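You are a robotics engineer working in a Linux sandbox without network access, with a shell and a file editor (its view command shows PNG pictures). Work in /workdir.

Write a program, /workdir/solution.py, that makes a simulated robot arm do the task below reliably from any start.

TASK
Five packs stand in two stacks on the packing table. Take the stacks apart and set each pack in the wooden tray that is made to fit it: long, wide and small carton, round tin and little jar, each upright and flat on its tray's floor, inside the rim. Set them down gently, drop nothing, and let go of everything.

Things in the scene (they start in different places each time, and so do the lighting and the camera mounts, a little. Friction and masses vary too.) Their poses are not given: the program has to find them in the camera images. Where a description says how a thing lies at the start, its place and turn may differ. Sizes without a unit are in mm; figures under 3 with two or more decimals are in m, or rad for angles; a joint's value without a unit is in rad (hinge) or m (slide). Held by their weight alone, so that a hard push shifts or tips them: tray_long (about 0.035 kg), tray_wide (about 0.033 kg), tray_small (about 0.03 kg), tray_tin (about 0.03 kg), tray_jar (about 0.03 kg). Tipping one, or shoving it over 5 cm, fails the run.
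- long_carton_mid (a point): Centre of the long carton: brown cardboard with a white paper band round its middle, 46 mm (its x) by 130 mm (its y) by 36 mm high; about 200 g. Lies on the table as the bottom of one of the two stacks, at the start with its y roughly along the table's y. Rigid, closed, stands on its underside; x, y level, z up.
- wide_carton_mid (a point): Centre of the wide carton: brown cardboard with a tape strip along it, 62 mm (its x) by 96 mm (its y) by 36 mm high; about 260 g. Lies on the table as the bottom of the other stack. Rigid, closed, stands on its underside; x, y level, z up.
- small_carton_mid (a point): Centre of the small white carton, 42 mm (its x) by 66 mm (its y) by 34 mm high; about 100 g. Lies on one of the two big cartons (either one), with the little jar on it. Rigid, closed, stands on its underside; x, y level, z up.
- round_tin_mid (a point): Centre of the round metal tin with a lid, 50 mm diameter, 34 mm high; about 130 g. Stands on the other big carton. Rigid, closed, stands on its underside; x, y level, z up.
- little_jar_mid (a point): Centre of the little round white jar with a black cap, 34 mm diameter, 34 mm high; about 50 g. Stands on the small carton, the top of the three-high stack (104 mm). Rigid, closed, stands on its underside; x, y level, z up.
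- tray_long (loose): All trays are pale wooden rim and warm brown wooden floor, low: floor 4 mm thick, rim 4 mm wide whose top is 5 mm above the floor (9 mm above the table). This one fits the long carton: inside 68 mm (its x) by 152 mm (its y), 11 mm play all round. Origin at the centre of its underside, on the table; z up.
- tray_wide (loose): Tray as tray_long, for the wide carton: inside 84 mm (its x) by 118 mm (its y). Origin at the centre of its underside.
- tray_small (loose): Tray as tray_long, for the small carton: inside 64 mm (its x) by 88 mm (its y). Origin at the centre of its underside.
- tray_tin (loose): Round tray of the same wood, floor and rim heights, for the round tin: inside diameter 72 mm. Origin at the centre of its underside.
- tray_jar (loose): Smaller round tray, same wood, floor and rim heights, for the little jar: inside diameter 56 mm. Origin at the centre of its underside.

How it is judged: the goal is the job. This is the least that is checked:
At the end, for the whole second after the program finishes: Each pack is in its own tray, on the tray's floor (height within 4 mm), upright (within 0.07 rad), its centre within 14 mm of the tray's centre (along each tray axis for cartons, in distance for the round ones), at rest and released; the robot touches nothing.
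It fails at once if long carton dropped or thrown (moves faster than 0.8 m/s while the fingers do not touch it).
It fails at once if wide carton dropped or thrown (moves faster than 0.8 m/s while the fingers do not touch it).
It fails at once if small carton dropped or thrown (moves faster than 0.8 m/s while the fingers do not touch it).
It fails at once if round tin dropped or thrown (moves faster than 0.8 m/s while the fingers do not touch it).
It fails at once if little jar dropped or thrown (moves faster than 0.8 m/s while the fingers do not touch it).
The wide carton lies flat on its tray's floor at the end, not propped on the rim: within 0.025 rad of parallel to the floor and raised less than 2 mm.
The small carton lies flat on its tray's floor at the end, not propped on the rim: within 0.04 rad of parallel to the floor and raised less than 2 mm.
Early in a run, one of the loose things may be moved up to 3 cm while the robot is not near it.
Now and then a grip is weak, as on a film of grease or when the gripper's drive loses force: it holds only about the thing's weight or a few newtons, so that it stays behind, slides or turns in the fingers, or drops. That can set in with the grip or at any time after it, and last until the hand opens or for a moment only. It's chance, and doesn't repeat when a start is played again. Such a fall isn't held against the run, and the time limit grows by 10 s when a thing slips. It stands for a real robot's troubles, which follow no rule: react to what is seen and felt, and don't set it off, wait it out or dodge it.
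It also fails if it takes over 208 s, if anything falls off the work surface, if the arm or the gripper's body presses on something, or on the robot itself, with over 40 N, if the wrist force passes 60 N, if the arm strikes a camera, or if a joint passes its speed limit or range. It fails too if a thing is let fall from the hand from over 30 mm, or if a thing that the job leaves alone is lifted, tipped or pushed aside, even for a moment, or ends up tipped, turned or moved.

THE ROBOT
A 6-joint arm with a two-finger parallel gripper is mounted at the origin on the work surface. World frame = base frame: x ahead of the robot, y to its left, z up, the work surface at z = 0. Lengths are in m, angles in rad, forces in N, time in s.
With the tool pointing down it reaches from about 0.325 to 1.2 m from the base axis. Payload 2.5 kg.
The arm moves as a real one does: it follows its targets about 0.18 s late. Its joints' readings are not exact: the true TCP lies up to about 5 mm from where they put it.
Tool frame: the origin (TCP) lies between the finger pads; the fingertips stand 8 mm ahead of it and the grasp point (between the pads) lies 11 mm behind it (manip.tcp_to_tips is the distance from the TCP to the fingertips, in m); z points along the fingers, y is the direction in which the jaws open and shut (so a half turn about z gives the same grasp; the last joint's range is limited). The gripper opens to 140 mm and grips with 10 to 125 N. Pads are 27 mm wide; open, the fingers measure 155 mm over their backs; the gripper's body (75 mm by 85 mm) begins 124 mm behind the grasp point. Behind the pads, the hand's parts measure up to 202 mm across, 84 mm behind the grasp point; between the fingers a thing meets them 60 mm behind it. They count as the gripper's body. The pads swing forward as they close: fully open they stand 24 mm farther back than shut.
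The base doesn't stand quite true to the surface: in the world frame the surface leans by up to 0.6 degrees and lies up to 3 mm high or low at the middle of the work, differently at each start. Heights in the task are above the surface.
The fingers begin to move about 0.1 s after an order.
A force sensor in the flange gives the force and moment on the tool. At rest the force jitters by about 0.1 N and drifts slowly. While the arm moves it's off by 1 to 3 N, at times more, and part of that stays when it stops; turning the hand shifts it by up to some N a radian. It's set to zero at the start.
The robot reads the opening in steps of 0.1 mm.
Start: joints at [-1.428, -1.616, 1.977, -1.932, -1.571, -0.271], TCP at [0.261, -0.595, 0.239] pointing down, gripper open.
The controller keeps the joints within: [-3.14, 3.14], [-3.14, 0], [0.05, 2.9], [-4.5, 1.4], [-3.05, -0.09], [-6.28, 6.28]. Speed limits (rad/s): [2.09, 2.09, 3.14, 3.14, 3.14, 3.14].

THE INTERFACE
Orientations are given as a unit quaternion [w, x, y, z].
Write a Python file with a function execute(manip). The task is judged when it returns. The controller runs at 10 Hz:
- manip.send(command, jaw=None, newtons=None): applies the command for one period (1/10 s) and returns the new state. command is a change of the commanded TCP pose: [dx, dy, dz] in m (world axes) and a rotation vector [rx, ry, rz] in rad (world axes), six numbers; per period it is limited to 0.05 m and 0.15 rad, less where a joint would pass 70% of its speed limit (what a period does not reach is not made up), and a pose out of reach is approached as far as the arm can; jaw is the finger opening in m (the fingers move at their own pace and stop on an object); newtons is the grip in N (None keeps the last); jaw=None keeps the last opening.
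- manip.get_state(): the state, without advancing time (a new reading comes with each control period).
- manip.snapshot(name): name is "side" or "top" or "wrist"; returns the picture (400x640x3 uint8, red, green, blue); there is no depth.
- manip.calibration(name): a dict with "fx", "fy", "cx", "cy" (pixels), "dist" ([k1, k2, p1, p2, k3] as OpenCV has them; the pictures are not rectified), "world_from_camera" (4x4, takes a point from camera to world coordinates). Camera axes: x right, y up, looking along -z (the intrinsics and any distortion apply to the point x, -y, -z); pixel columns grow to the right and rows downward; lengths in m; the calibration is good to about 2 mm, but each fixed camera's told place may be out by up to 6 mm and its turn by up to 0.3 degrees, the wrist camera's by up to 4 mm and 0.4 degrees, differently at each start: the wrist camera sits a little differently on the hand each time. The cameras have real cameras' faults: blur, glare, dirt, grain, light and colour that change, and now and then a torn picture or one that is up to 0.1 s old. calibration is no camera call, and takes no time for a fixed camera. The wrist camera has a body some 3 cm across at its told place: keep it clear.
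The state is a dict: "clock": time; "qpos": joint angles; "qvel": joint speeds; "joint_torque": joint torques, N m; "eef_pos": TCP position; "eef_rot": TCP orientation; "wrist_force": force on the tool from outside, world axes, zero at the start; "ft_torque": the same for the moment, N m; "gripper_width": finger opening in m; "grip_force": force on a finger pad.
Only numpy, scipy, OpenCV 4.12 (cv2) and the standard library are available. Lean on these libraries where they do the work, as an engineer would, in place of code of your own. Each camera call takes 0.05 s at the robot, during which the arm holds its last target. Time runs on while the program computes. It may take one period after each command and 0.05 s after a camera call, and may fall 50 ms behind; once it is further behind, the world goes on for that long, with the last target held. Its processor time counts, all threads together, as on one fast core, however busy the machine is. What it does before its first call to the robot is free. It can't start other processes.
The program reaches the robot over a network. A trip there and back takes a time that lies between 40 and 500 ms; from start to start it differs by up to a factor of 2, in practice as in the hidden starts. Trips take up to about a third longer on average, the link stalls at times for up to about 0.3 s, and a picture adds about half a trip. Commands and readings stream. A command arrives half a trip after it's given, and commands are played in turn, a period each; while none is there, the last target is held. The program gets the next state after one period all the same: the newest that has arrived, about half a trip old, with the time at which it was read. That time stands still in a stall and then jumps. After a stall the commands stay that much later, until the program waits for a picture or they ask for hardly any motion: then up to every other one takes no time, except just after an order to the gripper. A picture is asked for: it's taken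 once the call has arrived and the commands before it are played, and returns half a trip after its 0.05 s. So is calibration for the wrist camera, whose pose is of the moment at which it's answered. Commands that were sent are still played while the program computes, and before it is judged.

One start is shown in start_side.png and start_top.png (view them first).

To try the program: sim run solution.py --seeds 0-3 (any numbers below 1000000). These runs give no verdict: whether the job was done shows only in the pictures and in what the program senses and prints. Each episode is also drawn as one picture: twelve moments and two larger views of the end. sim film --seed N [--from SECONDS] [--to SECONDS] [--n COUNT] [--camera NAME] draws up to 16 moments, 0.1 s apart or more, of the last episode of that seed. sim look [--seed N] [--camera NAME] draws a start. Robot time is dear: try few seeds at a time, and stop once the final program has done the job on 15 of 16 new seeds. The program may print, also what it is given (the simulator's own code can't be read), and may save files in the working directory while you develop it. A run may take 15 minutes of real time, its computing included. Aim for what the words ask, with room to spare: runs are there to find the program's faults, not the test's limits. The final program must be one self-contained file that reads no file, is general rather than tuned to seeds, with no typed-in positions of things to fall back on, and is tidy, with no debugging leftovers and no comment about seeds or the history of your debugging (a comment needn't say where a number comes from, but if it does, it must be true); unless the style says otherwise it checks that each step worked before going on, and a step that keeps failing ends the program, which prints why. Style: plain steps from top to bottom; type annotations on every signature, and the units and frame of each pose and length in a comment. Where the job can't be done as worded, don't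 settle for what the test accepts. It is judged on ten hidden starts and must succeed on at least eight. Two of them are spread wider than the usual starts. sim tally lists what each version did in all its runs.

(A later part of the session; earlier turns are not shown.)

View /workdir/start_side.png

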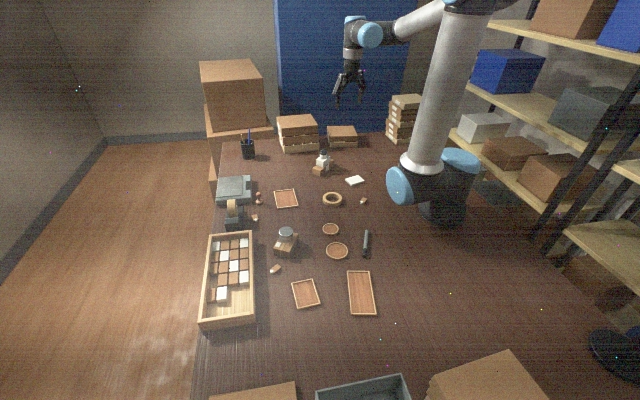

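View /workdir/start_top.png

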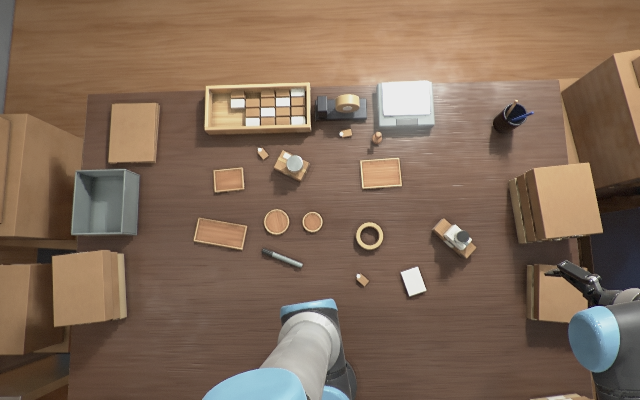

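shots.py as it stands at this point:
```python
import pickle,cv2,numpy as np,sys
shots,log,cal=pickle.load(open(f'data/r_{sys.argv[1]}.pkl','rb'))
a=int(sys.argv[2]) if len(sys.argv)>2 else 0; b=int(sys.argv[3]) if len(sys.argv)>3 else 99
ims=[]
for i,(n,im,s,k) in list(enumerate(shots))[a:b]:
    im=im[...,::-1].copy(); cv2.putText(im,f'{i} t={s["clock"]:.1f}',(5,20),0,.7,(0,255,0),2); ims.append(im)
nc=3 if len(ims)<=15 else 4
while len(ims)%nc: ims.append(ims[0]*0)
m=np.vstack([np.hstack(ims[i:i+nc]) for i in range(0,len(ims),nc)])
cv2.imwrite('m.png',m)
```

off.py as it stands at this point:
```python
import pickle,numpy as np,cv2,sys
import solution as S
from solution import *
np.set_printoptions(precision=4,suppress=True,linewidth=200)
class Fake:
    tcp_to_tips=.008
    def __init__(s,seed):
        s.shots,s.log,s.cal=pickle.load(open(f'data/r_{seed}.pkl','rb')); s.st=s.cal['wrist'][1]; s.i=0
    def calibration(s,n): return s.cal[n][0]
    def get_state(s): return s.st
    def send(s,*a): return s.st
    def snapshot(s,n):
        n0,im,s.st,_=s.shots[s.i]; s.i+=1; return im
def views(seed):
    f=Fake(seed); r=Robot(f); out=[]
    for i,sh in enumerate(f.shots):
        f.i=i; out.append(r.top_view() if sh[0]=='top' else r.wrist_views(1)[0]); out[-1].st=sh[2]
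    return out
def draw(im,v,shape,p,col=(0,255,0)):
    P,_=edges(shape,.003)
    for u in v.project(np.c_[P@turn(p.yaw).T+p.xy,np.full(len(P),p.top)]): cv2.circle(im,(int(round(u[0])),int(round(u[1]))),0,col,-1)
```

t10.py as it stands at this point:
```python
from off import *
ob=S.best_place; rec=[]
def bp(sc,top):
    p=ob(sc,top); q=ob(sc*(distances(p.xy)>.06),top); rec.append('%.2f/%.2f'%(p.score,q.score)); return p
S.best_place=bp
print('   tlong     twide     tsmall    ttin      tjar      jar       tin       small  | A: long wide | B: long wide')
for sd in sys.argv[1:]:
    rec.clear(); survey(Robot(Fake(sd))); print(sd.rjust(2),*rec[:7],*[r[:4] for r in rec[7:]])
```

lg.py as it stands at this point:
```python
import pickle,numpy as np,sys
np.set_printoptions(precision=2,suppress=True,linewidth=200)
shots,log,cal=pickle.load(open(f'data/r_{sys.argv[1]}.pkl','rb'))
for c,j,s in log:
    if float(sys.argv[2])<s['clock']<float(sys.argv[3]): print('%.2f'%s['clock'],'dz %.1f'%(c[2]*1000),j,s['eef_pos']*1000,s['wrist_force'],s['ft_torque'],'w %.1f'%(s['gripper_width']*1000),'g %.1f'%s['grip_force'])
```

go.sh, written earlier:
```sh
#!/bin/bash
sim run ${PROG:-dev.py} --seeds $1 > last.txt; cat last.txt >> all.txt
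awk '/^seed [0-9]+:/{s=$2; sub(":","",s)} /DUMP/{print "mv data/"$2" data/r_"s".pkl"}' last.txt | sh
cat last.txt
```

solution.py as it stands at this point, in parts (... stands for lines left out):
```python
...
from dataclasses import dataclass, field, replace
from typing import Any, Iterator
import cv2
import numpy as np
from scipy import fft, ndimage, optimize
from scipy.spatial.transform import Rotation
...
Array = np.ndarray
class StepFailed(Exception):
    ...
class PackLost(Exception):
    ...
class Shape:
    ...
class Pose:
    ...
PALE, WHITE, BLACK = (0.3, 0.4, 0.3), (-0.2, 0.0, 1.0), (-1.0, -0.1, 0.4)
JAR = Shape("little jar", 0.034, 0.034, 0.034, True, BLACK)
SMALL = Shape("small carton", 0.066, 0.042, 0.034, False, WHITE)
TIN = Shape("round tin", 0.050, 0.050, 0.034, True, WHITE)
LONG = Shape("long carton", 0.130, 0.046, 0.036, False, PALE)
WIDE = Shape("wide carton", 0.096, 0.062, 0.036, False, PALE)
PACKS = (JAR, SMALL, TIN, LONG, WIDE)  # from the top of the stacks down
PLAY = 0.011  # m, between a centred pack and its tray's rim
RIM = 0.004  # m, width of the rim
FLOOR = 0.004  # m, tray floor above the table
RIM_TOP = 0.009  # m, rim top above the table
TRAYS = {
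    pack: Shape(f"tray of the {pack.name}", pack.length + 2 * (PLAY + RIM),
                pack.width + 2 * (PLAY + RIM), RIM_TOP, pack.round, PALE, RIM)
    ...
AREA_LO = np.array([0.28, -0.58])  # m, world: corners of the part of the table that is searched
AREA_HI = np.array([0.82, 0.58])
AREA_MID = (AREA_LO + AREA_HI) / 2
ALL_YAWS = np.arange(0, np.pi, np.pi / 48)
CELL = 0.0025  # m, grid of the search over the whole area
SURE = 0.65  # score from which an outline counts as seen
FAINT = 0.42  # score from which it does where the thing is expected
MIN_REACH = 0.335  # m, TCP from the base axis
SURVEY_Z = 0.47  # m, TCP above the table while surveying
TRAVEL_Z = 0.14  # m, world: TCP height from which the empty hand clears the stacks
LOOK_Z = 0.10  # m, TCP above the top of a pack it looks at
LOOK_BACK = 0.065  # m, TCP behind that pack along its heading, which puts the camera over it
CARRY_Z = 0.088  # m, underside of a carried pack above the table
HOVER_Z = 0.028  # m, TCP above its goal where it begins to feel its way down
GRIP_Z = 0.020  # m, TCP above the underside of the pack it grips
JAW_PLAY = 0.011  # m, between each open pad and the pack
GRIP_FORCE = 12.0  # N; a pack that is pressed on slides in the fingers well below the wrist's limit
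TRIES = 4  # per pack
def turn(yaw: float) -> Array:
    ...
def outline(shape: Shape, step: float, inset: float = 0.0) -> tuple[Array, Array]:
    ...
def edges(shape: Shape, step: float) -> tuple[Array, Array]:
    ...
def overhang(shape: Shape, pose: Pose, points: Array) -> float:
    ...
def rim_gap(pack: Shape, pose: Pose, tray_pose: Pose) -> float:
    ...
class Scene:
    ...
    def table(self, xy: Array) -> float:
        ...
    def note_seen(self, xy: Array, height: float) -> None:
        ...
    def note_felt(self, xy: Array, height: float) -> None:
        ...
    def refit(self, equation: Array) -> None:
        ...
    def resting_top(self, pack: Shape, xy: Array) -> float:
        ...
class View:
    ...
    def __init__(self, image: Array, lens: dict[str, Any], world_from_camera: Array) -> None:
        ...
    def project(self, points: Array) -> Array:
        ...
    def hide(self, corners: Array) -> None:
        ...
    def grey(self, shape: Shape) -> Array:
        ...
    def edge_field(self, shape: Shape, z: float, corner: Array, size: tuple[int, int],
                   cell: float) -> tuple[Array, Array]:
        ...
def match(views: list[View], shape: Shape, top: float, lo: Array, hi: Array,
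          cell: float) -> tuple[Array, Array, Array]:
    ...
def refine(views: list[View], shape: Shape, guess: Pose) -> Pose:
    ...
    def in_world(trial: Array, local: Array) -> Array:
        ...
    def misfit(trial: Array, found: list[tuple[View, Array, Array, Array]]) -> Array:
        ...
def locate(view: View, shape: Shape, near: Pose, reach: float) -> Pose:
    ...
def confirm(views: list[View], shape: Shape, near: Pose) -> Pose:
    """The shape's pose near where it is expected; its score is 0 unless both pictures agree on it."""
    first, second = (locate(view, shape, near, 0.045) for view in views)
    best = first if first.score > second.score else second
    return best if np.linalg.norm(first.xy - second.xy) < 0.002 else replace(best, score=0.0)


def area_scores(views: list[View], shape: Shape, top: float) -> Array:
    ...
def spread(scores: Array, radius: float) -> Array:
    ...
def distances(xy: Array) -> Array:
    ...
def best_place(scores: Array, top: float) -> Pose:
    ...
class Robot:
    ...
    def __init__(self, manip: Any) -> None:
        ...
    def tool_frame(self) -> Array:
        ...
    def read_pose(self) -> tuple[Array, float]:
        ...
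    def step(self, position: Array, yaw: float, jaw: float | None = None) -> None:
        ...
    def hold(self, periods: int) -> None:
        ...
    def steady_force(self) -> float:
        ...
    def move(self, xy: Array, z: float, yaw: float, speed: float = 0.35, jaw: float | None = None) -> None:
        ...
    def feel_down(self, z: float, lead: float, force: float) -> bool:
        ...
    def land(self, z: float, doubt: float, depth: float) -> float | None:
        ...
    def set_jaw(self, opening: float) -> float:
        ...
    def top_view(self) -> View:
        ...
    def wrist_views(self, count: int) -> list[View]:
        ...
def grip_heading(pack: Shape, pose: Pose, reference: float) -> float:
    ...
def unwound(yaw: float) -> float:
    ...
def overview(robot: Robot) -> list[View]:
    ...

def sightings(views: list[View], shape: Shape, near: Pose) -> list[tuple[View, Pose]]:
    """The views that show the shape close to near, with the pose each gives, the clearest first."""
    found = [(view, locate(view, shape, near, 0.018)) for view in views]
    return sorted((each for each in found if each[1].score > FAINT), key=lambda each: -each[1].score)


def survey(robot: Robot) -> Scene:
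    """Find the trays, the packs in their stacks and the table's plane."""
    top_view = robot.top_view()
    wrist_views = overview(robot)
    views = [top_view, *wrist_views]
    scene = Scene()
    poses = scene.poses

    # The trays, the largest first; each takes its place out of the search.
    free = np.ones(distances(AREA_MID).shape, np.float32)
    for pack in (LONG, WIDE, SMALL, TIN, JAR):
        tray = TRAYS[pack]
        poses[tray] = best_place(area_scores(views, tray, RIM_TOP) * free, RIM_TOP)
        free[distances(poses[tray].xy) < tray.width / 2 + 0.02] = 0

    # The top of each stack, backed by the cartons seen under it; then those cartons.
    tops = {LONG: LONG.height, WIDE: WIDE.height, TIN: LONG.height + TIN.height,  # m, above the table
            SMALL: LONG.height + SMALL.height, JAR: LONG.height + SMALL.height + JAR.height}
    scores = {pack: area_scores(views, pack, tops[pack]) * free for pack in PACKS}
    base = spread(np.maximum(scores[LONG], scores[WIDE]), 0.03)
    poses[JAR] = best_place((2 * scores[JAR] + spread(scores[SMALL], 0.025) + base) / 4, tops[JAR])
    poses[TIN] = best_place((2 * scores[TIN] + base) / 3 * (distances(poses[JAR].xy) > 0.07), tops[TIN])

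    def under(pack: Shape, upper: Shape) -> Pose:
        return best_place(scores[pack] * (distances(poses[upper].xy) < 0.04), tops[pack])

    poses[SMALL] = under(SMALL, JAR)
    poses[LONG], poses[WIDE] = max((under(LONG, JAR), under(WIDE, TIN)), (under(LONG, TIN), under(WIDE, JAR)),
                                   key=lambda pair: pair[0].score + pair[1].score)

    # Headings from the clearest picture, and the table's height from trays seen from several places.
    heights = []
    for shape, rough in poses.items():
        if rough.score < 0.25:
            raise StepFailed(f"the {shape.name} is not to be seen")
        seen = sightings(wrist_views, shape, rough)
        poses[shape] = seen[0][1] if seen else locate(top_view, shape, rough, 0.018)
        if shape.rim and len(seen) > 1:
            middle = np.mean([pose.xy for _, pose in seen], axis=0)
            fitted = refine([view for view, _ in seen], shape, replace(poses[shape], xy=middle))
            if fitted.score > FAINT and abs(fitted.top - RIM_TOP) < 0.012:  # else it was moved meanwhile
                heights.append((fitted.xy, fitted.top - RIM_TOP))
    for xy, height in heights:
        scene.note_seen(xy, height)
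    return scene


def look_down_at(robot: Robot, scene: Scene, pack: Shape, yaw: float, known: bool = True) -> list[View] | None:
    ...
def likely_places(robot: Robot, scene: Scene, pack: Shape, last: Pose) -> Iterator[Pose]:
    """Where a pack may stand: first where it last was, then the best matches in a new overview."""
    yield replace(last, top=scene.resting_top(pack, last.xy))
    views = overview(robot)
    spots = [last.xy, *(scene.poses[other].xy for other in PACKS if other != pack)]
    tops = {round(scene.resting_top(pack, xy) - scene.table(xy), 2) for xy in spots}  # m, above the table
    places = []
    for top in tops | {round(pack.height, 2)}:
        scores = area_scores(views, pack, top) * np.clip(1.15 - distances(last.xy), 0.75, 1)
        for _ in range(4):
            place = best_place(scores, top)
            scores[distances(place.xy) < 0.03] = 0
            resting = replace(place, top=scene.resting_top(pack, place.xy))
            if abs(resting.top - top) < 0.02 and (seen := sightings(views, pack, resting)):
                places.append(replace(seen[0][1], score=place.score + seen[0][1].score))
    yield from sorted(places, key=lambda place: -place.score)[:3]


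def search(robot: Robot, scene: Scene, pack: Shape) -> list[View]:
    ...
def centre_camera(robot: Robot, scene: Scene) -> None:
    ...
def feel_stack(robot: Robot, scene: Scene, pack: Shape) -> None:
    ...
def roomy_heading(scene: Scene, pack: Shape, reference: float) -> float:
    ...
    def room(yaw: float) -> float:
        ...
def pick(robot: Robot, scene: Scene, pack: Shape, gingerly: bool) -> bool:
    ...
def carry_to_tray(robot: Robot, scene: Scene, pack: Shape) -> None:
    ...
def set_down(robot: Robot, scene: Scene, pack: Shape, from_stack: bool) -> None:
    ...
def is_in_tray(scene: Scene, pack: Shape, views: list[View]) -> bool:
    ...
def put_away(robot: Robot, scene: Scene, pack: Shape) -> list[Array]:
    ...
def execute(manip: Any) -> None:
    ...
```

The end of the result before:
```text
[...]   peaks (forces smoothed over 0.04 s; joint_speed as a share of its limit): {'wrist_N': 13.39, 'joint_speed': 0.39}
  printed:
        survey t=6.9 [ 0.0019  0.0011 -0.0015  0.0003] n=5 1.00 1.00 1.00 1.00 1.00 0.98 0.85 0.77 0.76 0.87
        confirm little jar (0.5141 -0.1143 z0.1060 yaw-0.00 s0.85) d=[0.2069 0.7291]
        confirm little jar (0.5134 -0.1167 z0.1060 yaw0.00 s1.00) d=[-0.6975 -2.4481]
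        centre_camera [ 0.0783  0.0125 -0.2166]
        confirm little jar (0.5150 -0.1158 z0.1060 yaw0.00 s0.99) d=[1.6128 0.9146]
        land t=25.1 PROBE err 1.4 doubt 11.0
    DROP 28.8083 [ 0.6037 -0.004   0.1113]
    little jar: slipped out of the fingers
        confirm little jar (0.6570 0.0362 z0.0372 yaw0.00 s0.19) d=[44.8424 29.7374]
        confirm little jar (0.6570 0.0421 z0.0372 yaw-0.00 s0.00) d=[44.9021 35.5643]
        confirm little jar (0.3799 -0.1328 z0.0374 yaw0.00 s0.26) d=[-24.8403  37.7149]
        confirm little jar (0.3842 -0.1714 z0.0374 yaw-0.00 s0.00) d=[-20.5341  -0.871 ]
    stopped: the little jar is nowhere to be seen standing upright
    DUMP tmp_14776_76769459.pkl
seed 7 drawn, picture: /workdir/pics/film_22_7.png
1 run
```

```bash
cd /workdir; python3 shots.py 7 11
```

View /workdir/m.png

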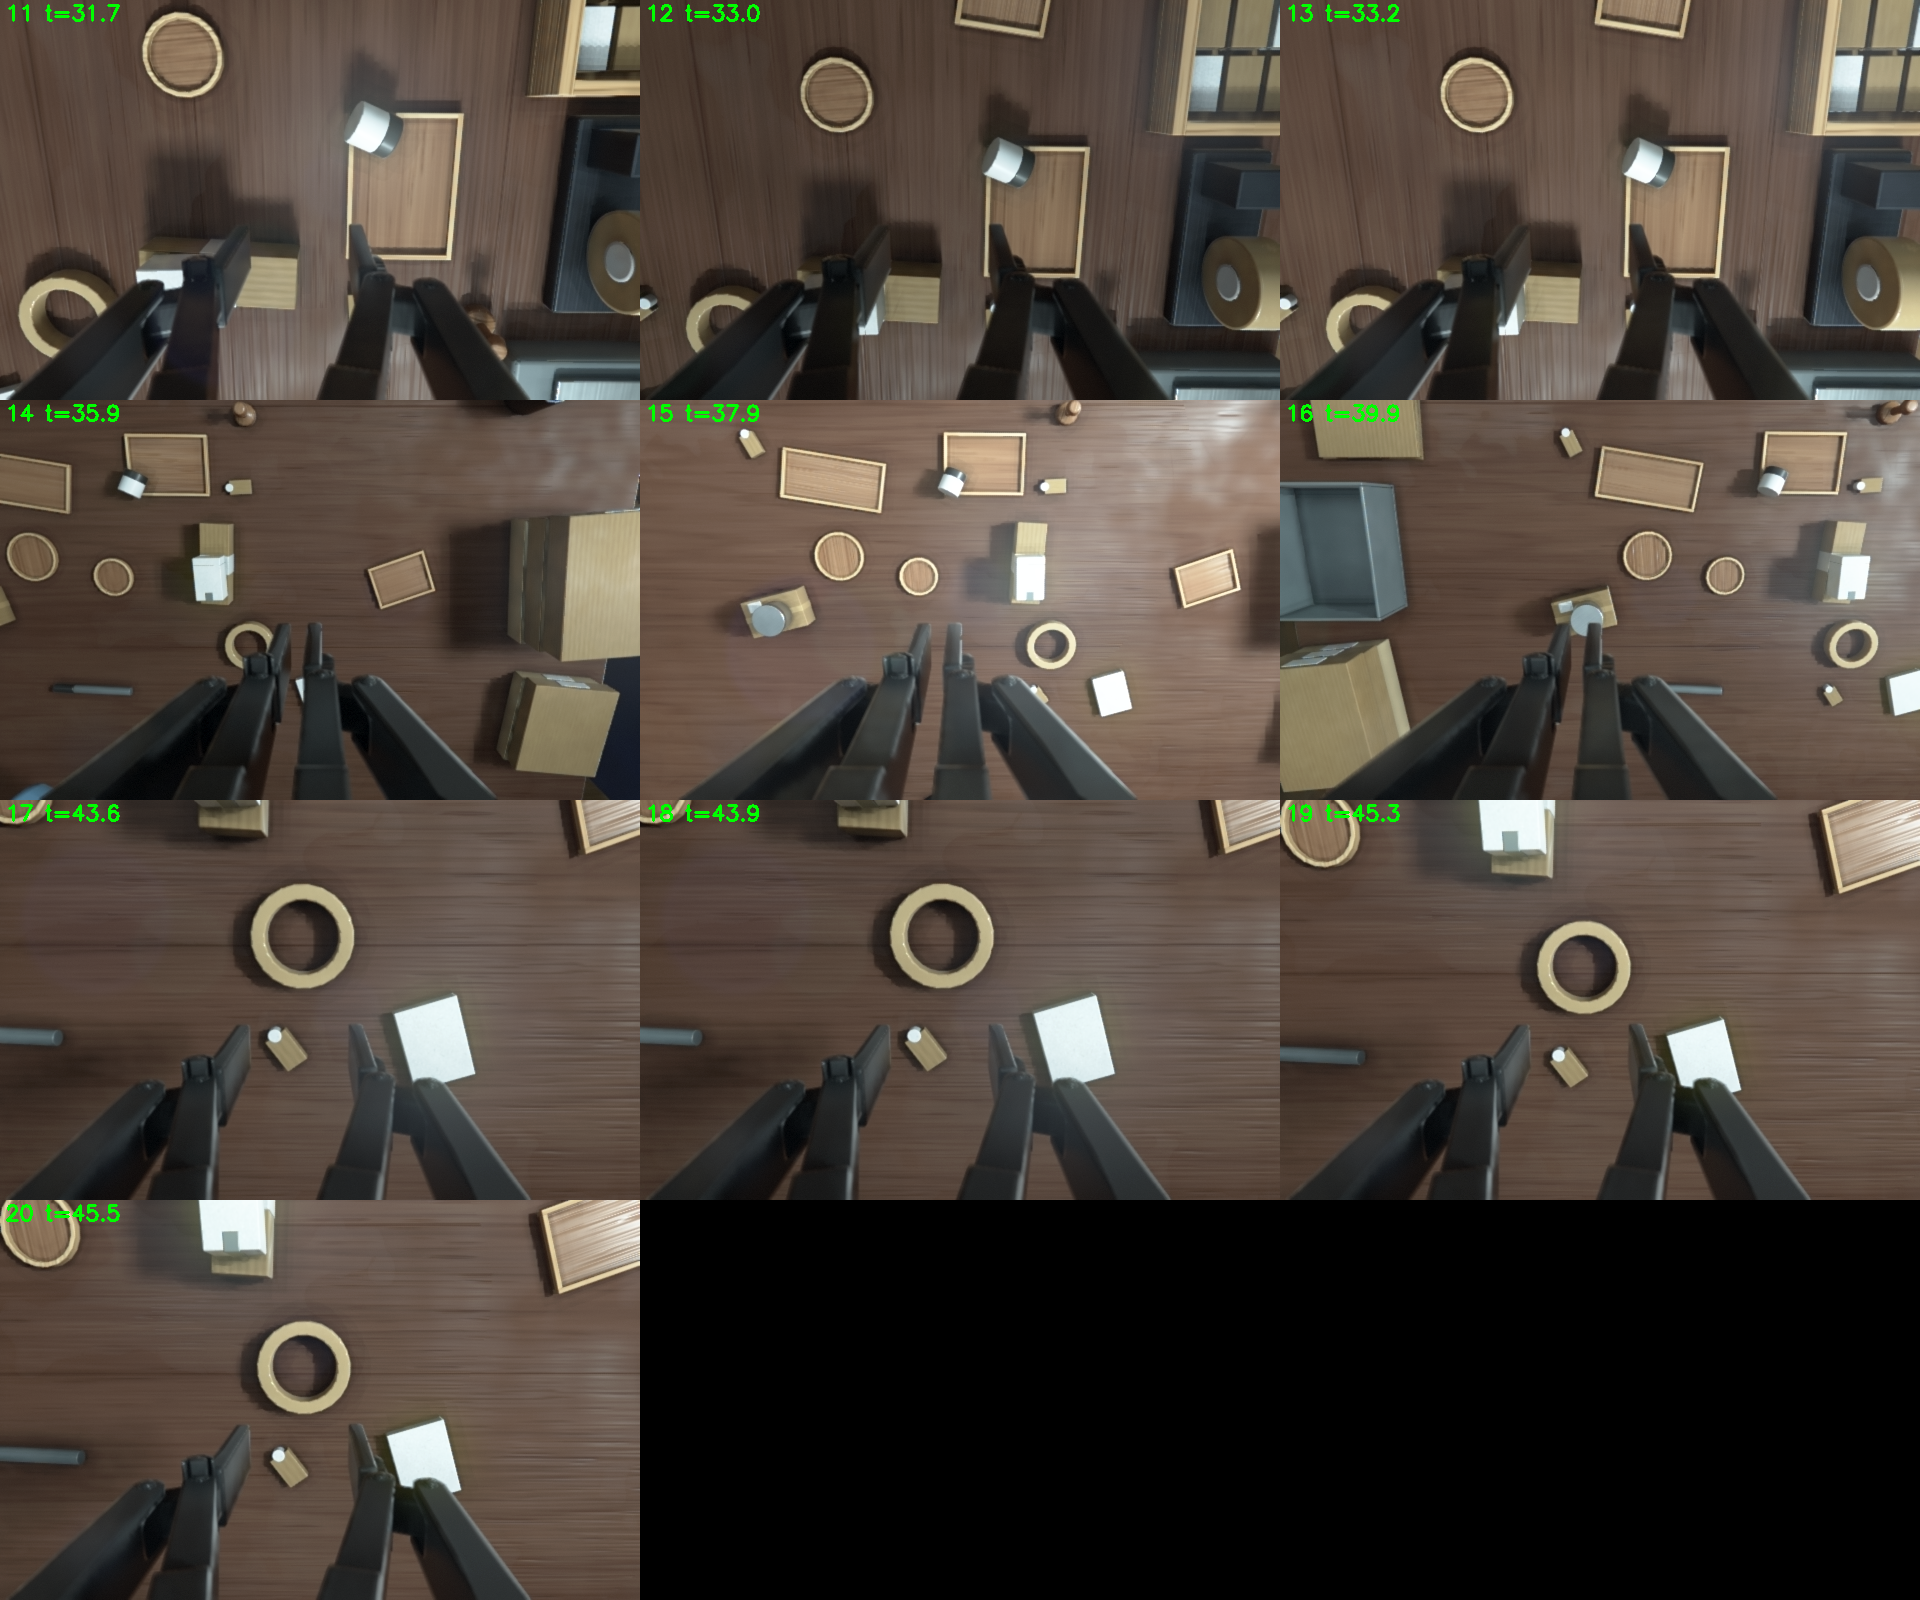

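```bash
cd /workdir; python3 - <<'E'
s=open('solution.py').read()
s=s.replace('''def survey(robot''','''def checked_places(views: list[View], shape: Shape, scores: Array, top: float) -> list[Pose]:
    """The best few places in the area's scores, each with the score of its clearest sighting added."""
    places, rest = [], scores.copy()
    while len(places) < 3 and rest.max() > max(0.55 * scores.max(), 0.15):
        place = best_place(rest, top)
        rest[distances(place.xy) < 0.04] = 0
        clearest = max(locate(view, shape, place, 0.018).score for view in views)
        places.append(replace(place, score=place.score + clearest))
    return places


def survey(robot''')
s=s.replace("""    # The trays, the largest first""","""    def choose(shape: Shape, scores: Array, top: float) -> Pose:
        places = [place for place in checked_places(wrist_views, shape, scores, top) if place.score > 0.5]
        if not places:
            raise StepFailed(f"the {shape.name} is not to be seen")
        return max(places, key=lambda place: place.score)

    # The trays, the largest first""")
s=s.replace("best_place(area_scores(views, tray, RIM_TOP) * free, RIM_TOP)","choose(tray, area_scores(views, tray, RIM_TOP) * free, RIM_TOP)")
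s=s.replace("poses[JAR] = best_place(","poses[JAR] = choose(JAR, ").replace("poses[TIN] = best_place(","poses[TIN] = choose(TIN, ")
s=s.replace("""        if rough.score < 0.25:
            raise StepFailed(f"the {shape.name} is not to be seen")
""","")
a=s.index("        for _ in range(4):\n            place = best_place(scores, top)"); b=s.index("    yield from sorted(places")
s=s[:a]+'''        for place in checked_places(views, pack, scores, top + scene.table(last.xy)):
            resting = scene.resting_top(pack, place.xy)
            if abs(resting - place.top) < 0.02:
                places.append(replace(place, top=resting))
'''+s[b:]
s=s.replace("locate(view, shape, near, 0.045) for view","locate(view, shape, near, 0.05) for view")
open('solution.py','w').write(s)
E
cat > t10.py <<'E'
from off import *
import time
ob=S.checked_places; rec=[]
def bp(*a):
    r=ob(*a); rec.append('/'.join('%.2f'%p.score for p in r).ljust(14)); return r
S.checked_places=bp
for sd in sys.argv[1:]:
    rec.clear(); t=time.process_time(); survey(Robot(Fake(sd))); print(sd.rjust(2),*rec,'%.1fs'%(time.process_time()-t))
E
python3 t10.py $(seq 0 13)
echo "{'round tin':12,'small carton':9,'wide carton':10}" > drops.py; ./go.sh 7-8 | cut -c1-150 | grep -v "tray of"; mv drops.py drops_a.py
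```

```text
 0 1.45/0.91/0.80 1.49           1.59           1.59/0.73      1.58           1.50/0.56/0.83 1.63/0.83/0.85 3.4s
 1 1.44/1.08/0.89 1.16/0.77/0.79 1.57           1.53/0.94      1.58           1.61/0.54/0.52 1.58/0.54/0.53 3.7s
 2 1.49/0.94/0.86 1.57           1.48           1.61/0.94      1.54           1.36/0.41/0.67 1.69           2.9s
 3 1.46/0.76      1.63           1.52           1.65/0.93      1.65           1.55/0.45/0.39 1.76           2.8s
 4 1.45           1.50           1.48           1.55/0.83      1.54           1.51/0.45/0.64 1.73           2.9s
 5 1.62/1.00      1.51           1.47/0.92      1.56/0.95      1.59           1.56/0.97/0.46 1.74           3.1s
 6 1.50/0.96/0.89 1.48           1.57           1.61/0.75      1.57           1.66/0.52      1.70           3.3s
 7 1.53/1.01/0.89 1.60           1.56           1.69/0.90      1.35/1.26      1.59/0.59/0.52 1.49/0.47/0.46 3.4s
 8 1.46/0.81/0.98 1.51           1.54           1.61/0.87      1.59           1.59/0.47/0.39 1.68           3.2s
 9 1.41/0.88/0.89 1.46           1.53           1.54/0.89      1.50           1.53/0.73/0.60 0.89/0.62/0.53 3.4s
10 1.49/0.78/0.97 1.50           1.25           1.61/0.85      1.47           1.27/0.49/0.84 1.70/0.85      3.4s
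11 1.43/0.87/0.80 1.58           1.61           1.54/0.83      1.50           1.21/0.56/0.57 1.69/0.49/0.50 3.4s
12 1.50/0.98      1.56           1.52           1.67/0.93      1.60           1.58/0.51/0.94 1.74/0.47      2.8s
13 1.50           1.54           1.45           1.48/0.60      1.31           1.64/0.83/0.81 1.70           2.8s
seed 7: ran (70.8 s, 4.93 s of it while the program computed)
  peaks (forces smoothed over 0.04 s; joint_speed as a share of its limit): {'wrist_N': 11.41, 'joint_speed': 0.39}
  printed:
        survey t=6.9 [ 0.0019  0.0011 -0.0015  0.0003] n=5 1.00 1.00 1.00 1.00 1.00 0.98 0.85 0.77 0.76 0.87
        confirm little jar (0.5141 -0.1143 z0.1060 yaw-0.00 s0.83) d=[0.2226 0.6816]
        confirm little jar (0.5134 -0.1167 z0.1060 yaw0.00 s1.00) d=[-0.6852 -2.3352]
        centre_camera [ 0.0782  0.0124 -0.2166]
        confirm little jar (0.5149 -0.1158 z0.1060 yaw0.00 s1.00) d=[1.5323 0.8154]
        land t=25.8 PROBE err 1.4 doubt 11.0
        land t=38.4 little jar err 2.0 doubt 3.9
        confirm little jar (0.5150 0.0597 z0.0424 yaw0.00 s0.94) d=[0.5323 0.3469]
    little jar: 10 mm clear of the rim
        confirm small carton (0.5210 -0.1181 z0.0739 yaw0.03 s0.96) d=[1.0101 0.2664]
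    DROP 48.0583 [ 0.5588 -0.2536  0.1113]
    small carton: slipped out of the fingers
        confirm small carton (0.5218 -0.2922 z0.0373 yaw2.44 s0.35) d=[-50.3025   7.5617]
        confirm small carton (0.5265 -0.2847 z0.0373 yaw2.44 s0.30) d=[-45.5255  15.0428]
        confirm small carton (0.5222 -0.2918 z0.0373 yaw2.44 s0.42) d=[-0.2902  5.6862]
        confirm small carton (0.5218 -0.2926 z0.0373 yaw2.44 s0.38) d=[-0.67    4.9269]
        confirm small carton (0.5580 -0.1217 z0.0739 yaw3.09 s0.48) d=[ 32.9948 -11.6527]
        confirm small carton (0.5219 -0.1198 z0.0739 yaw3.09 s0.51) d=[-3.1332 -9.7987]
    stopped: the small carton is nowhere to be seen standing upright
    DUMP tmp_16259_76769459.pkl
seed 8: ran (187.42 s, 4.02 s of it while the program computed)
  peaks (forces smoothed over 0.04 s; joint_speed as a share of its limit): {'wrist_N': 13.65, 'joint_speed': 0.45}
  printed:
        survey t=6.7 [-0.001  -0.0002 -0.0091 -0.0002] n=5 1.00 0.94 1.00 1.00 1.00 0.91 0.98 0.78 0.84 0.79
        confirm little jar (0.4770 0.0759 z0.1024 yaw-0.00 s1.00) d=[-0.184  -0.5518]
        confirm little jar (0.4770 0.0735 z0.1024 yaw0.00 s1.00) d=[ 0.027  -2.3478]
        centre_camera [ 0.0786  0.0121 -0.2166]
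        confirm little jar (0.4782 0.0746 z0.1024 yaw0.00 s1.00) d=[1.2449 1.0974]
        land t=23.3 PROBE err 4.0 doubt 11.0
        land t=35.5 little jar err 1.5 doubt 3.6
        confirm little jar (0.5055 0.1923 z0.0402 yaw0.00 s0.98) d=[0.8864 0.1689]
    little jar: 10 mm clear of the rim
        confirm small carton (0.4775 0.0799 z0.0727 yaw2.22 s0.98) d=[ 2.0765 -0.2337]
    DROP 43.825 [ 0.5034 -0.0275  0.1112]
    small carton: slipped out of the fingers
        confirm small carton (0.4768 -0.0456 z0.0375 yaw1.81 s0.75) d=[-41.6082  41.5413]
        land t=71.2 small carton err -4.4 doubt 4.5
        confirm small carton (0.4932 -0.3461 z0.0427 yaw1.65 s0.81) d=[ 4.759  -0.7832]
    small carton: 6 mm clear of the rim
        confirm round tin (0.5909 -0.0804 z0.0735 yaw-0.00 s0.81) d=[2.154  2.4925]
        land t=82.8 PROBE err -0.6 doubt 5.0
    DROP 87.5417 [ 0.5258 -0.0891  0.1111]
    round tin: slipped out of the fingers
        confirm round tin (0.5324 -0.0931 z0.0371 yaw-0.00 s1.00) d=[ 36.4939 -16.3582]
    round tin: slipped out of the fingers
        confirm round tin (0.5316 -0.0934 z0.0371 yaw-0.00 s1.00) d=[-0.9639 -0.1876]
        land t=124.5 round tin err -0.4 doubt 3.6
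        confirm round tin (0.4198 -0.0468 z0.0411 yaw-0.00 s1.00) d=[ 0.566 -0.961]
    round tin: 9 mm clear of the rim
        confirm long carton (0.5995 -0.0904 z0.0390 yaw2.36 s0.97) d=[1.3308 1.4494]
        land t=144.8 long carton err 2.1 doubt 4.9
        confirm long carton (0.6477 0.2846 z0.0434 yaw1.39 s0.92) d=[0.494  0.3928]
    long carton: 10 mm clear of the rim
        confirm wide carton (0.4771 0.0781 z0.0385 yaw2.09 s0.00) d=[-1.8     1.8912]
        confirm wide carton (0.4774 0.0780 z0.0385 yaw2.09 s1.00) d=[-1.4789  1.7052]
    DROP 155.5833 [0.5227 0.2411 0.1105]
    wide carton: slipped out of the fingers
        confirm wide carton (0.5418 0.2573 z0.0388 yaw1.97 s0.65) d=[  6.1728 -27.3902]
        land t=179.0 wide carton err 0.4 doubt 3.6
        confirm wide carton (0.4545 0.3411 z0.0425 yaw1.50 s0.99) d=[-1.9629  1.0201]
    wide carton: 7 mm clear of the rim
        confirm little jar (0.5040 0.1908 z0.0407 yaw-0.00 s0.96) d=[-1.4982 -1.4909]
    little jar: 10 mm clear of the rim
        confirm long carton (0.6479 0.2850 z0.0434 yaw1.39 s0.97) d=[0.2675 0.3573]
    long carton: 10 mm clear of the rim
    all five packs are in their trays
    DUMP tmp_16257_63427010.pkl
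seed 7 drawn, picture: /workdir/pics/film_24_7.png
seed 8 drawn, picture: /workdir/pics/film_24_8.png
2 run
```

```bash
cd /workdir; python3 - <<'E'
import pickle,cv2,numpy as np
T=[]
for sd,ts in ((7,(50.5,61,68)),(8,(46,74,90,158,187))):
    shots,log,cal=pickle.load(open(f'data/r_{sd}.pkl','rb'))
    for t in ts:
        n,im,s,k=min(shots,key=lambda x:abs(x[2]['clock']-t-.5)); im=im[...,::-1].copy(); cv2.putText(im,f'{sd} t={s["clock"]:.1f}',(5,20),0,.7,(0,255,0),2); T.append(im)
T.append(T[0]*0)
cv2.imwrite('m.png',np.vstack([np.hstack(T[i:i+3]) for i in range(0,9,3)]))
E
```

View /workdir/m.png

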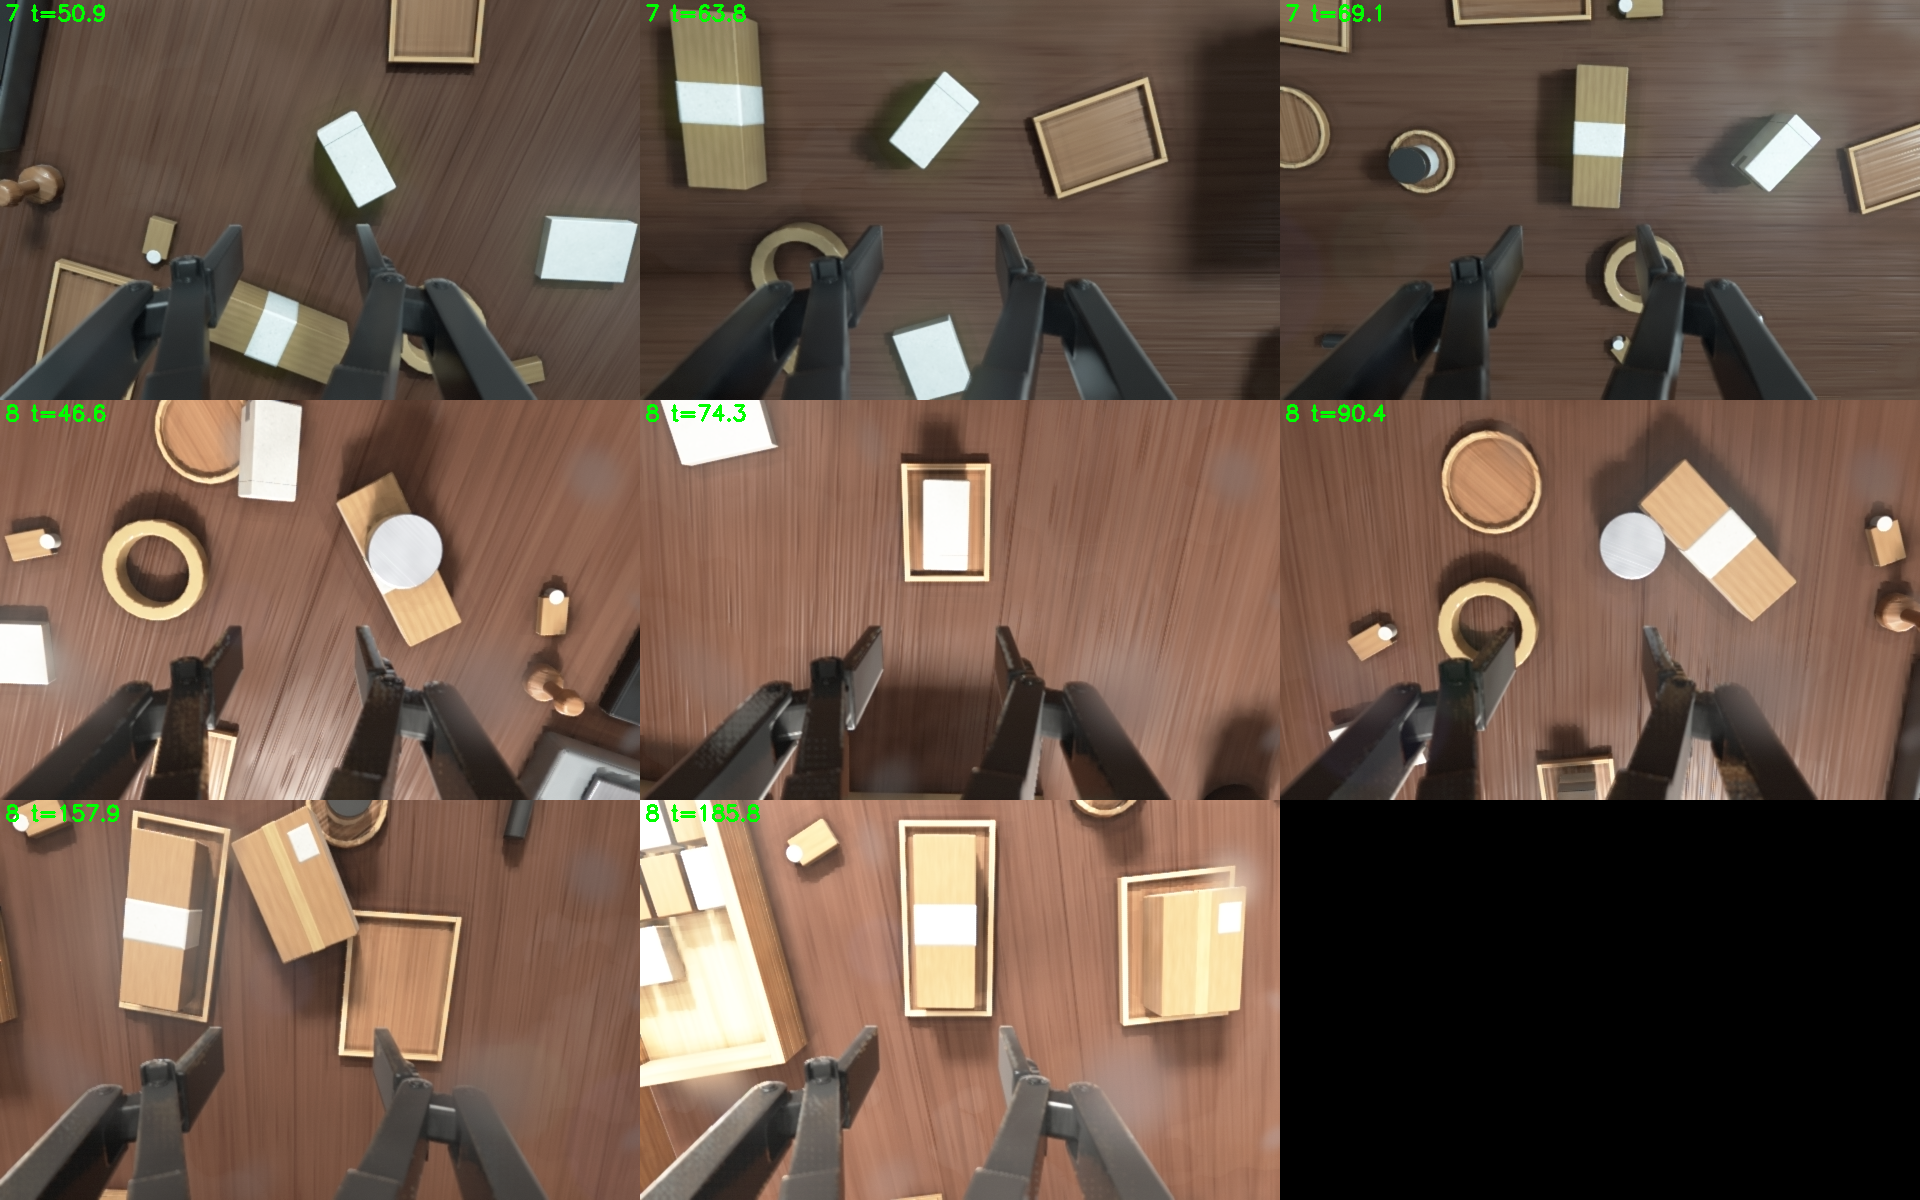

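```bash
cd /workdir; python3 lg.py 8 54 60 | awk 'NR%2==0' | cut -c1-125; echo; python3 lg.py 8 99 106 | awk 'NR%2==0' | cut -c1-125; cat > slips.py <<'E'
import pickle,sys,numpy as np
for sd in sys.argv[1:]:
    shots,log,cal=pickle.load(open(f'data/r_{sd}.pkl','rb'))
    t0=None; out=[]; shut=False
    for c,j,s in log:
        if j is not None: 
            shut=j==0.0
            if t0 is not None and not shut: out.append('%.1fs%s'%(s['clock']-t0,' weak@%.1f'%weak if weak else '')); t0=None
        if shut and t0 is None and s['grip_force']>1 and s['gripper_width']>.025: t0=s['clock']; z0=s['eef_pos'].copy(); weak=0; w0=s['gripper_width']
        if t0 is not None:
            if not weak and s['grip_force']<6 and s['clock']>t0+.15: weak=s['clock']-t0
            if s['gripper_width']<.02: out.append('LOST w%.0f after %.1fs weak@%.1f moved %s'%(w0*1000,s['clock']-t0,weak,((s['eef_pos']-z0)*1000).round())); t0=None; shut=False
    print(sd,out)
E
python3 slips.py 4 5 6 9 10 11 12 13
```

```text
54.17 dz -0.5 None [476.79 -45.58  34.27] [5.65 6.44 0.57] [-0.   -0.01  0.05] w 64.0 g 0.0
54.36 dz -0.6 None [476.79 -45.58  33.29] [5.99 6.61 0.35] [ 0.01 -0.02  0.05] w 64.0 g 0.0
54.58 dz -0.6 None [476.79 -45.58  32.23] [ 5.75  6.75 -0.08] [ 0.01 -0.02  0.05] w 64.0 g 0.0
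54.77 dz -0.5 None [476.79 -45.58  31.28] [ 5.53  7.02 -0.09] [ 0.01 -0.01  0.05] w 64.0 g 0.0
54.97 dz -0.5 None [476.79 -45.58  30.27] [ 5.53  6.94 -0.29] [ 0.01 -0.02  0.05] w 64.0 g 0.0
55.16 dz -0.5 None [476.79 -45.58  29.34] [5.81 6.58 0.3 ] [ 0.   -0.02  0.05] w 64.0 g 0.0
55.38 dz -0.5 None [476.79 -45.58  28.25] [5.53 6.97 0.53] [ 0.   -0.02  0.05] w 64.0 g 0.0
55.57 dz -0.4 None [476.79 -45.58  27.34] [5.52 6.51 0.14] [ 0.   -0.02  0.05] w 64.0 g 0.0
55.77 dz -0.5 None [476.79 -45.58  26.32] [5.64 6.69 0.08] [ 0.01 -0.02  0.05] w 64.0 g 0.0
55.98 dz -0.5 None [476.79 -45.58  25.31] [5.7  6.74 0.21] [ 0.01 -0.01  0.05] w 64.0 g 0.0
56.17 dz 0.0 None [476.79 -45.58  24.36] [6.06 6.99 0.19] [ 0.01 -0.02  0.05] w 64.0 g 0.0
56.36 dz 0.0 None [476.78 -45.57  23.68] [5.54 6.89 0.58] [ 0.01 -0.02  0.04] w 64.0 g 0.0
56.57 dz 0.0 None [476.79 -45.58  23.53] [5.64 6.79 0.47] [ 0.   -0.02  0.05] w 64.0 g 0.0
56.77 dz 0.0 None [476.79 -45.58  23.51] [5.68 6.64 0.04] [ 0.01 -0.02  0.05] w 54.1 g 0.0
56.97 dz 0.0 None [476.93 -45.61  23.62] [6.03 7.36 2.28] [ 0.22 -0.07  0.04] w 44.2 g 10.4
57.17 dz 8.1 None [476.93 -45.61  23.62] [5.58 7.14 2.13] [ 0.22 -0.07  0.04] w 44.2 g 10.4
57.35 dz 13.9 None [476.83 -45.6   24.15] [ 5.64  6.75 -1.28] [-0.   -0.04  0.05] w 35.4 g 11.5
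57.57 dz 13.9 None [476.59 -45.49  34.61] [ 6.14  6.38 -2.71] [ 0.01 -0.02  0.05] w 35.4 g 11.5
57.77 dz 8.1 None [476.85 -45.62  57.6 ] [ 5.85  7.22 -0.2 ] [ 0.01 -0.02  0.04] w 35.4 g 11.5
57.97 dz 0.0 None [477.04 -45.7   84.51] [ 5.96  6.3  -0.94] [ 0.01 -0.02  0.05] w 35.4 g 11.5
58.17 dz 0.0 None [477.03 -45.72 104.67] [ 5.58  7.25 -0.75] [ 0.03 -0.01  0.05] w 35.4 g 11.5
58.35 dz 0.1 None [477.64 -48.04 110.09] [ 5.29  7.05 -1.61] [0.09 0.01 0.04] w 35.4 g 11.5
58.58 dz 0.1 None [482.69 -63.31 111.19] [ 4.97  7.95 -0.95] [0.1  0.01 0.05] w 35.4 g 11.5
58.76 dz 0.1 None [490.71 -87.07 111.45] [ 6.13  6.9  -0.89] [ 0.08 -0.    0.05] w 35.4 g 11.5
58.97 dz 0.1 None [ 503.06 -123.82  111.71] [ 5.63  6.99 -1.34] [ 0.06 -0.01  0.05] w 35.4 g 11.5
59.15 dz 0.1 None [ 515.87 -162.18  111.95] [ 5.61  6.07 -1.39] [ 0.03 -0.01  0.05] w 35.4 g 11.5
59.36 dz 0.1 None [ 531.55 -209.49  112.22] [ 6.15  5.26 -0.47] [ 0.01 -0.02  0.04] w 35.4 g 11.5
59.58 dz 0.1 None [ 547.95 -259.28  112.44] [ 6.64  6.45 -1.93] [-0.03 -0.02  0.06] w 35.4 g 11.5
59.77 dz 0.1 None [ 561.51 -300.67  112.57] [5.47 7.53 0.69] [-0.05 -0.03  0.04] w 35.4 g 11.5
59.97 dz 0.0 None [ 573.75 -338.16  112.65] [ 6.16  6.32 -0.05] [-0.07 -0.04  0.04] w 35.4 g 11.5

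99.12 dz -0.4 None [532.4  -93.1   29.09] [6.69 2.37 0.26] [ 0.   -0.02 -0.02] w 71.9 g 0.0
99.32 dz -0.5 None [532.4  -93.11  28.18] [6.52 2.48 0.27] [ 0.   -0.02 -0.02] w 71.9 g 0.0
99.53 dz -0.5 None [532.41 -93.1   27.19] [6.59 2.19 0.21] [ 0.   -0.01 -0.02] w 71.9 g 0.0
99.72 dz -0.5 None [532.41 -93.11  26.3 ] [6.8  2.19 0.32] [ 0.01 -0.02 -0.02] w 71.9 g 0.0
99.93 dz -0.5 None [532.4  -93.11  25.27] [6.8  2.15 0.09] [ 0.01 -0.01 -0.02] w 71.9 g 0.0
100.12 dz -0.2 None [532.41 -93.11  24.39] [ 7.16  2.57 -0.03] [ 0.01 -0.02 -0.01] w 71.9 g 0.0
100.33 dz 0.0 None [532.4  -93.1   23.45] [6.9  2.52 0.33] [ 0.01 -0.02 -0.02] w 71.9 g 0.0
100.53 dz 0.0 0.0 [532.4  -93.1   23.15] [6.79 2.4  0.15] [ 0.01 -0.02 -0.02] w 71.9 g 0.0
100.72 dz 0.0 None [532.41 -93.11  23.11] [6.83 2.24 0.07] [ 0.01 -0.02 -0.02] w 62.0 g 0.0
100.92 dz 0.0 None [532.57 -93.2   23.24] [7.07 2.39 1.65] [-0.07 -0.13 -0.02] w 49.2 g 13.1
101.10 dz 8.1 None [532.46 -93.14  23.15] [7.17 2.13 0.34] [-0.08 -0.1  -0.01] w 49.9 g 3.8
101.33 dz 13.9 None [532.26 -93.04  27.27] [ 6.99  3.32 -0.67] [-0.03 -0.06 -0.02] w 49.4 g 1.9
101.50 dz 13.9 None [532.32 -93.07  41.79] [6.66 2.92 0.26] [-0.09 -0.11 -0.02] w 48.6 g 3.2
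101.73 dz 4.2 None [532.64 -93.23  72.2 ] [ 6.22  2.75 -0.25] [ 0.01 -0.02 -0.03] w 0.0 g 0.0
101.92 dz 11.8 None [532.78 -93.29  94.14] [ 6.65  2.1  -0.08] [-0.   -0.04 -0.02] w 0.0 g 0.0
102.12 dz 4.2 None [532.48 -93.15 112.68] [ 7.34  2.52 -0.81] [ 0.   -0.02 -0.03] w 0.0 g 0.0
102.32 dz -0.4 None [532.64 -93.24 131.2 ] [7.08 2.95 0.14] [ 0.02 -0.04 -0.03] w 0.0 g 0.0
102.53 dz -0.6 None [529.01 -96.78 138.69] [ 7.56  2.39 -0.26] [ 0.08 -0.09 -0.02] w 34.8 g 0.0
102.72 dz -0.4 None [ 516.24 -109.58  138.88] [ 7.08  2.92 -0.11] [ 0.04 -0.05 -0.03] w 71.9 g 0.0
102.93 dz 0.0 None [ 497.88 -128.02  137.85] [5.66 2.27 0.72] [-0.06  0.06 -0.02] w 71.9 g 0.0
103.12 dz 0.0 None [ 489.01 -136.78  137.27] [ 6.45  1.42 -0.5 ] [-0.04  0.03 -0.03] w 71.9 g 0.0
103.76 dz -3.3 None [ 486.56 -139.14  137.1 ] [ 6.51  2.62 -0.08] [ 0.   -0.02 -0.02] w 71.9 g 0.0
103.95 dz -12.2 None [ 487.72 -138.14  135.45] [6.56 2.35 1.25] [-0.05  0.05 -0.03] w 71.9 g 0.0
104.16 dz -14.0 None [ 496.48 -129.65  121.08] [6.24 2.77 1.  ] [-0.04  0.03 -0.02] w 71.9 g 0.0
104.36 dz -8.6 None [ 511.13 -114.86   96.32] [7.12 2.69 0.03] [ 0.02 -0.03 -0.03] w 71.9 g 0.0
104.55 dz 0.0 None [ 524.12 -101.23   73.83] [ 6.56  2.89 -0.86] [ 0.06 -0.08 -0.03] w 71.9 g 0.0
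104.77 dz 0.0 None [530.39 -94.42  62.82] [ 6.25  2.73 -0.56] [ 0.03 -0.04 -0.03] w 71.9 g 0.0
104.97 dz 0.0 None [531.4  -93.49  61.3 ] [6.52 2.57 0.3 ] [ 0.01 -0.02 -0.03] w 71.9 g 0.0
105.17 dz 0.0 None [531.54 -93.38  61.13] [6.49 2.55 0.04] [ 0.01 -0.01 -0.02] w 71.9 g 0.0
105.37 dz -0.7 None [531.56 -93.37  61.07] [6.62 2.69 0.02] [ 0.01 -0.02 -0.03] w 71.9 g 0.0
105.56 dz -0.3 None [531.57 -93.37  60.29] [ 6.64  2.62 -0.19] [ 0.01 -0.02 -0.03] w 71.9 g 0.0
105.76 dz -0.6 None [531.55 -93.36  59.2 ] [ 6.51  2.34 -0.2 ] [ 0.01 -0.02 -0.02] w 71.9 g 0.0
105.96 dz -0.5 None [531.57 -93.37  58.2 ] [ 6.38  2.45 -0.15] [ 0.01 -0.02 -0.03] w 71.9 g 0.0
4 ['10.6s', '11.8s', '10.2s', '12.8s', '11.5s']
5 ['12.6s', '11.6s', '13.5s', '13.0s', '13.9s']
6 ['12.6s', 'LOST w41 after 0.9s weak@0.8 moved [-0. -0. 33.]', '12.6s', '11.9s', '12.4s', '14.6s']
9 ['14.0s', '13.7s', '16.1s', '15.2s', '15.8s']
10 ['15.8s', '15.9s', '12.9s', '16.0s', '14.0s']
11 ['10.2s', '10.2s', '12.1s', '10.5s', 'LOST w62 after 0.9s weak@0.8 moved [ 0. -0. 46.]', '12.1s']
12 ['12.2s', '11.1s', '10.2s', 'LOST w46 after 0.9s weak@0.8 moved [ 0. -0. 41.]', '13.6s', '15.4s']
13 ['12.4s', 'LOST w41 after 0.9s weak@0.7 moved [ 0.  0. 36.]', '13.6s', '10.8s', '12.8s', '10.5s']
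```

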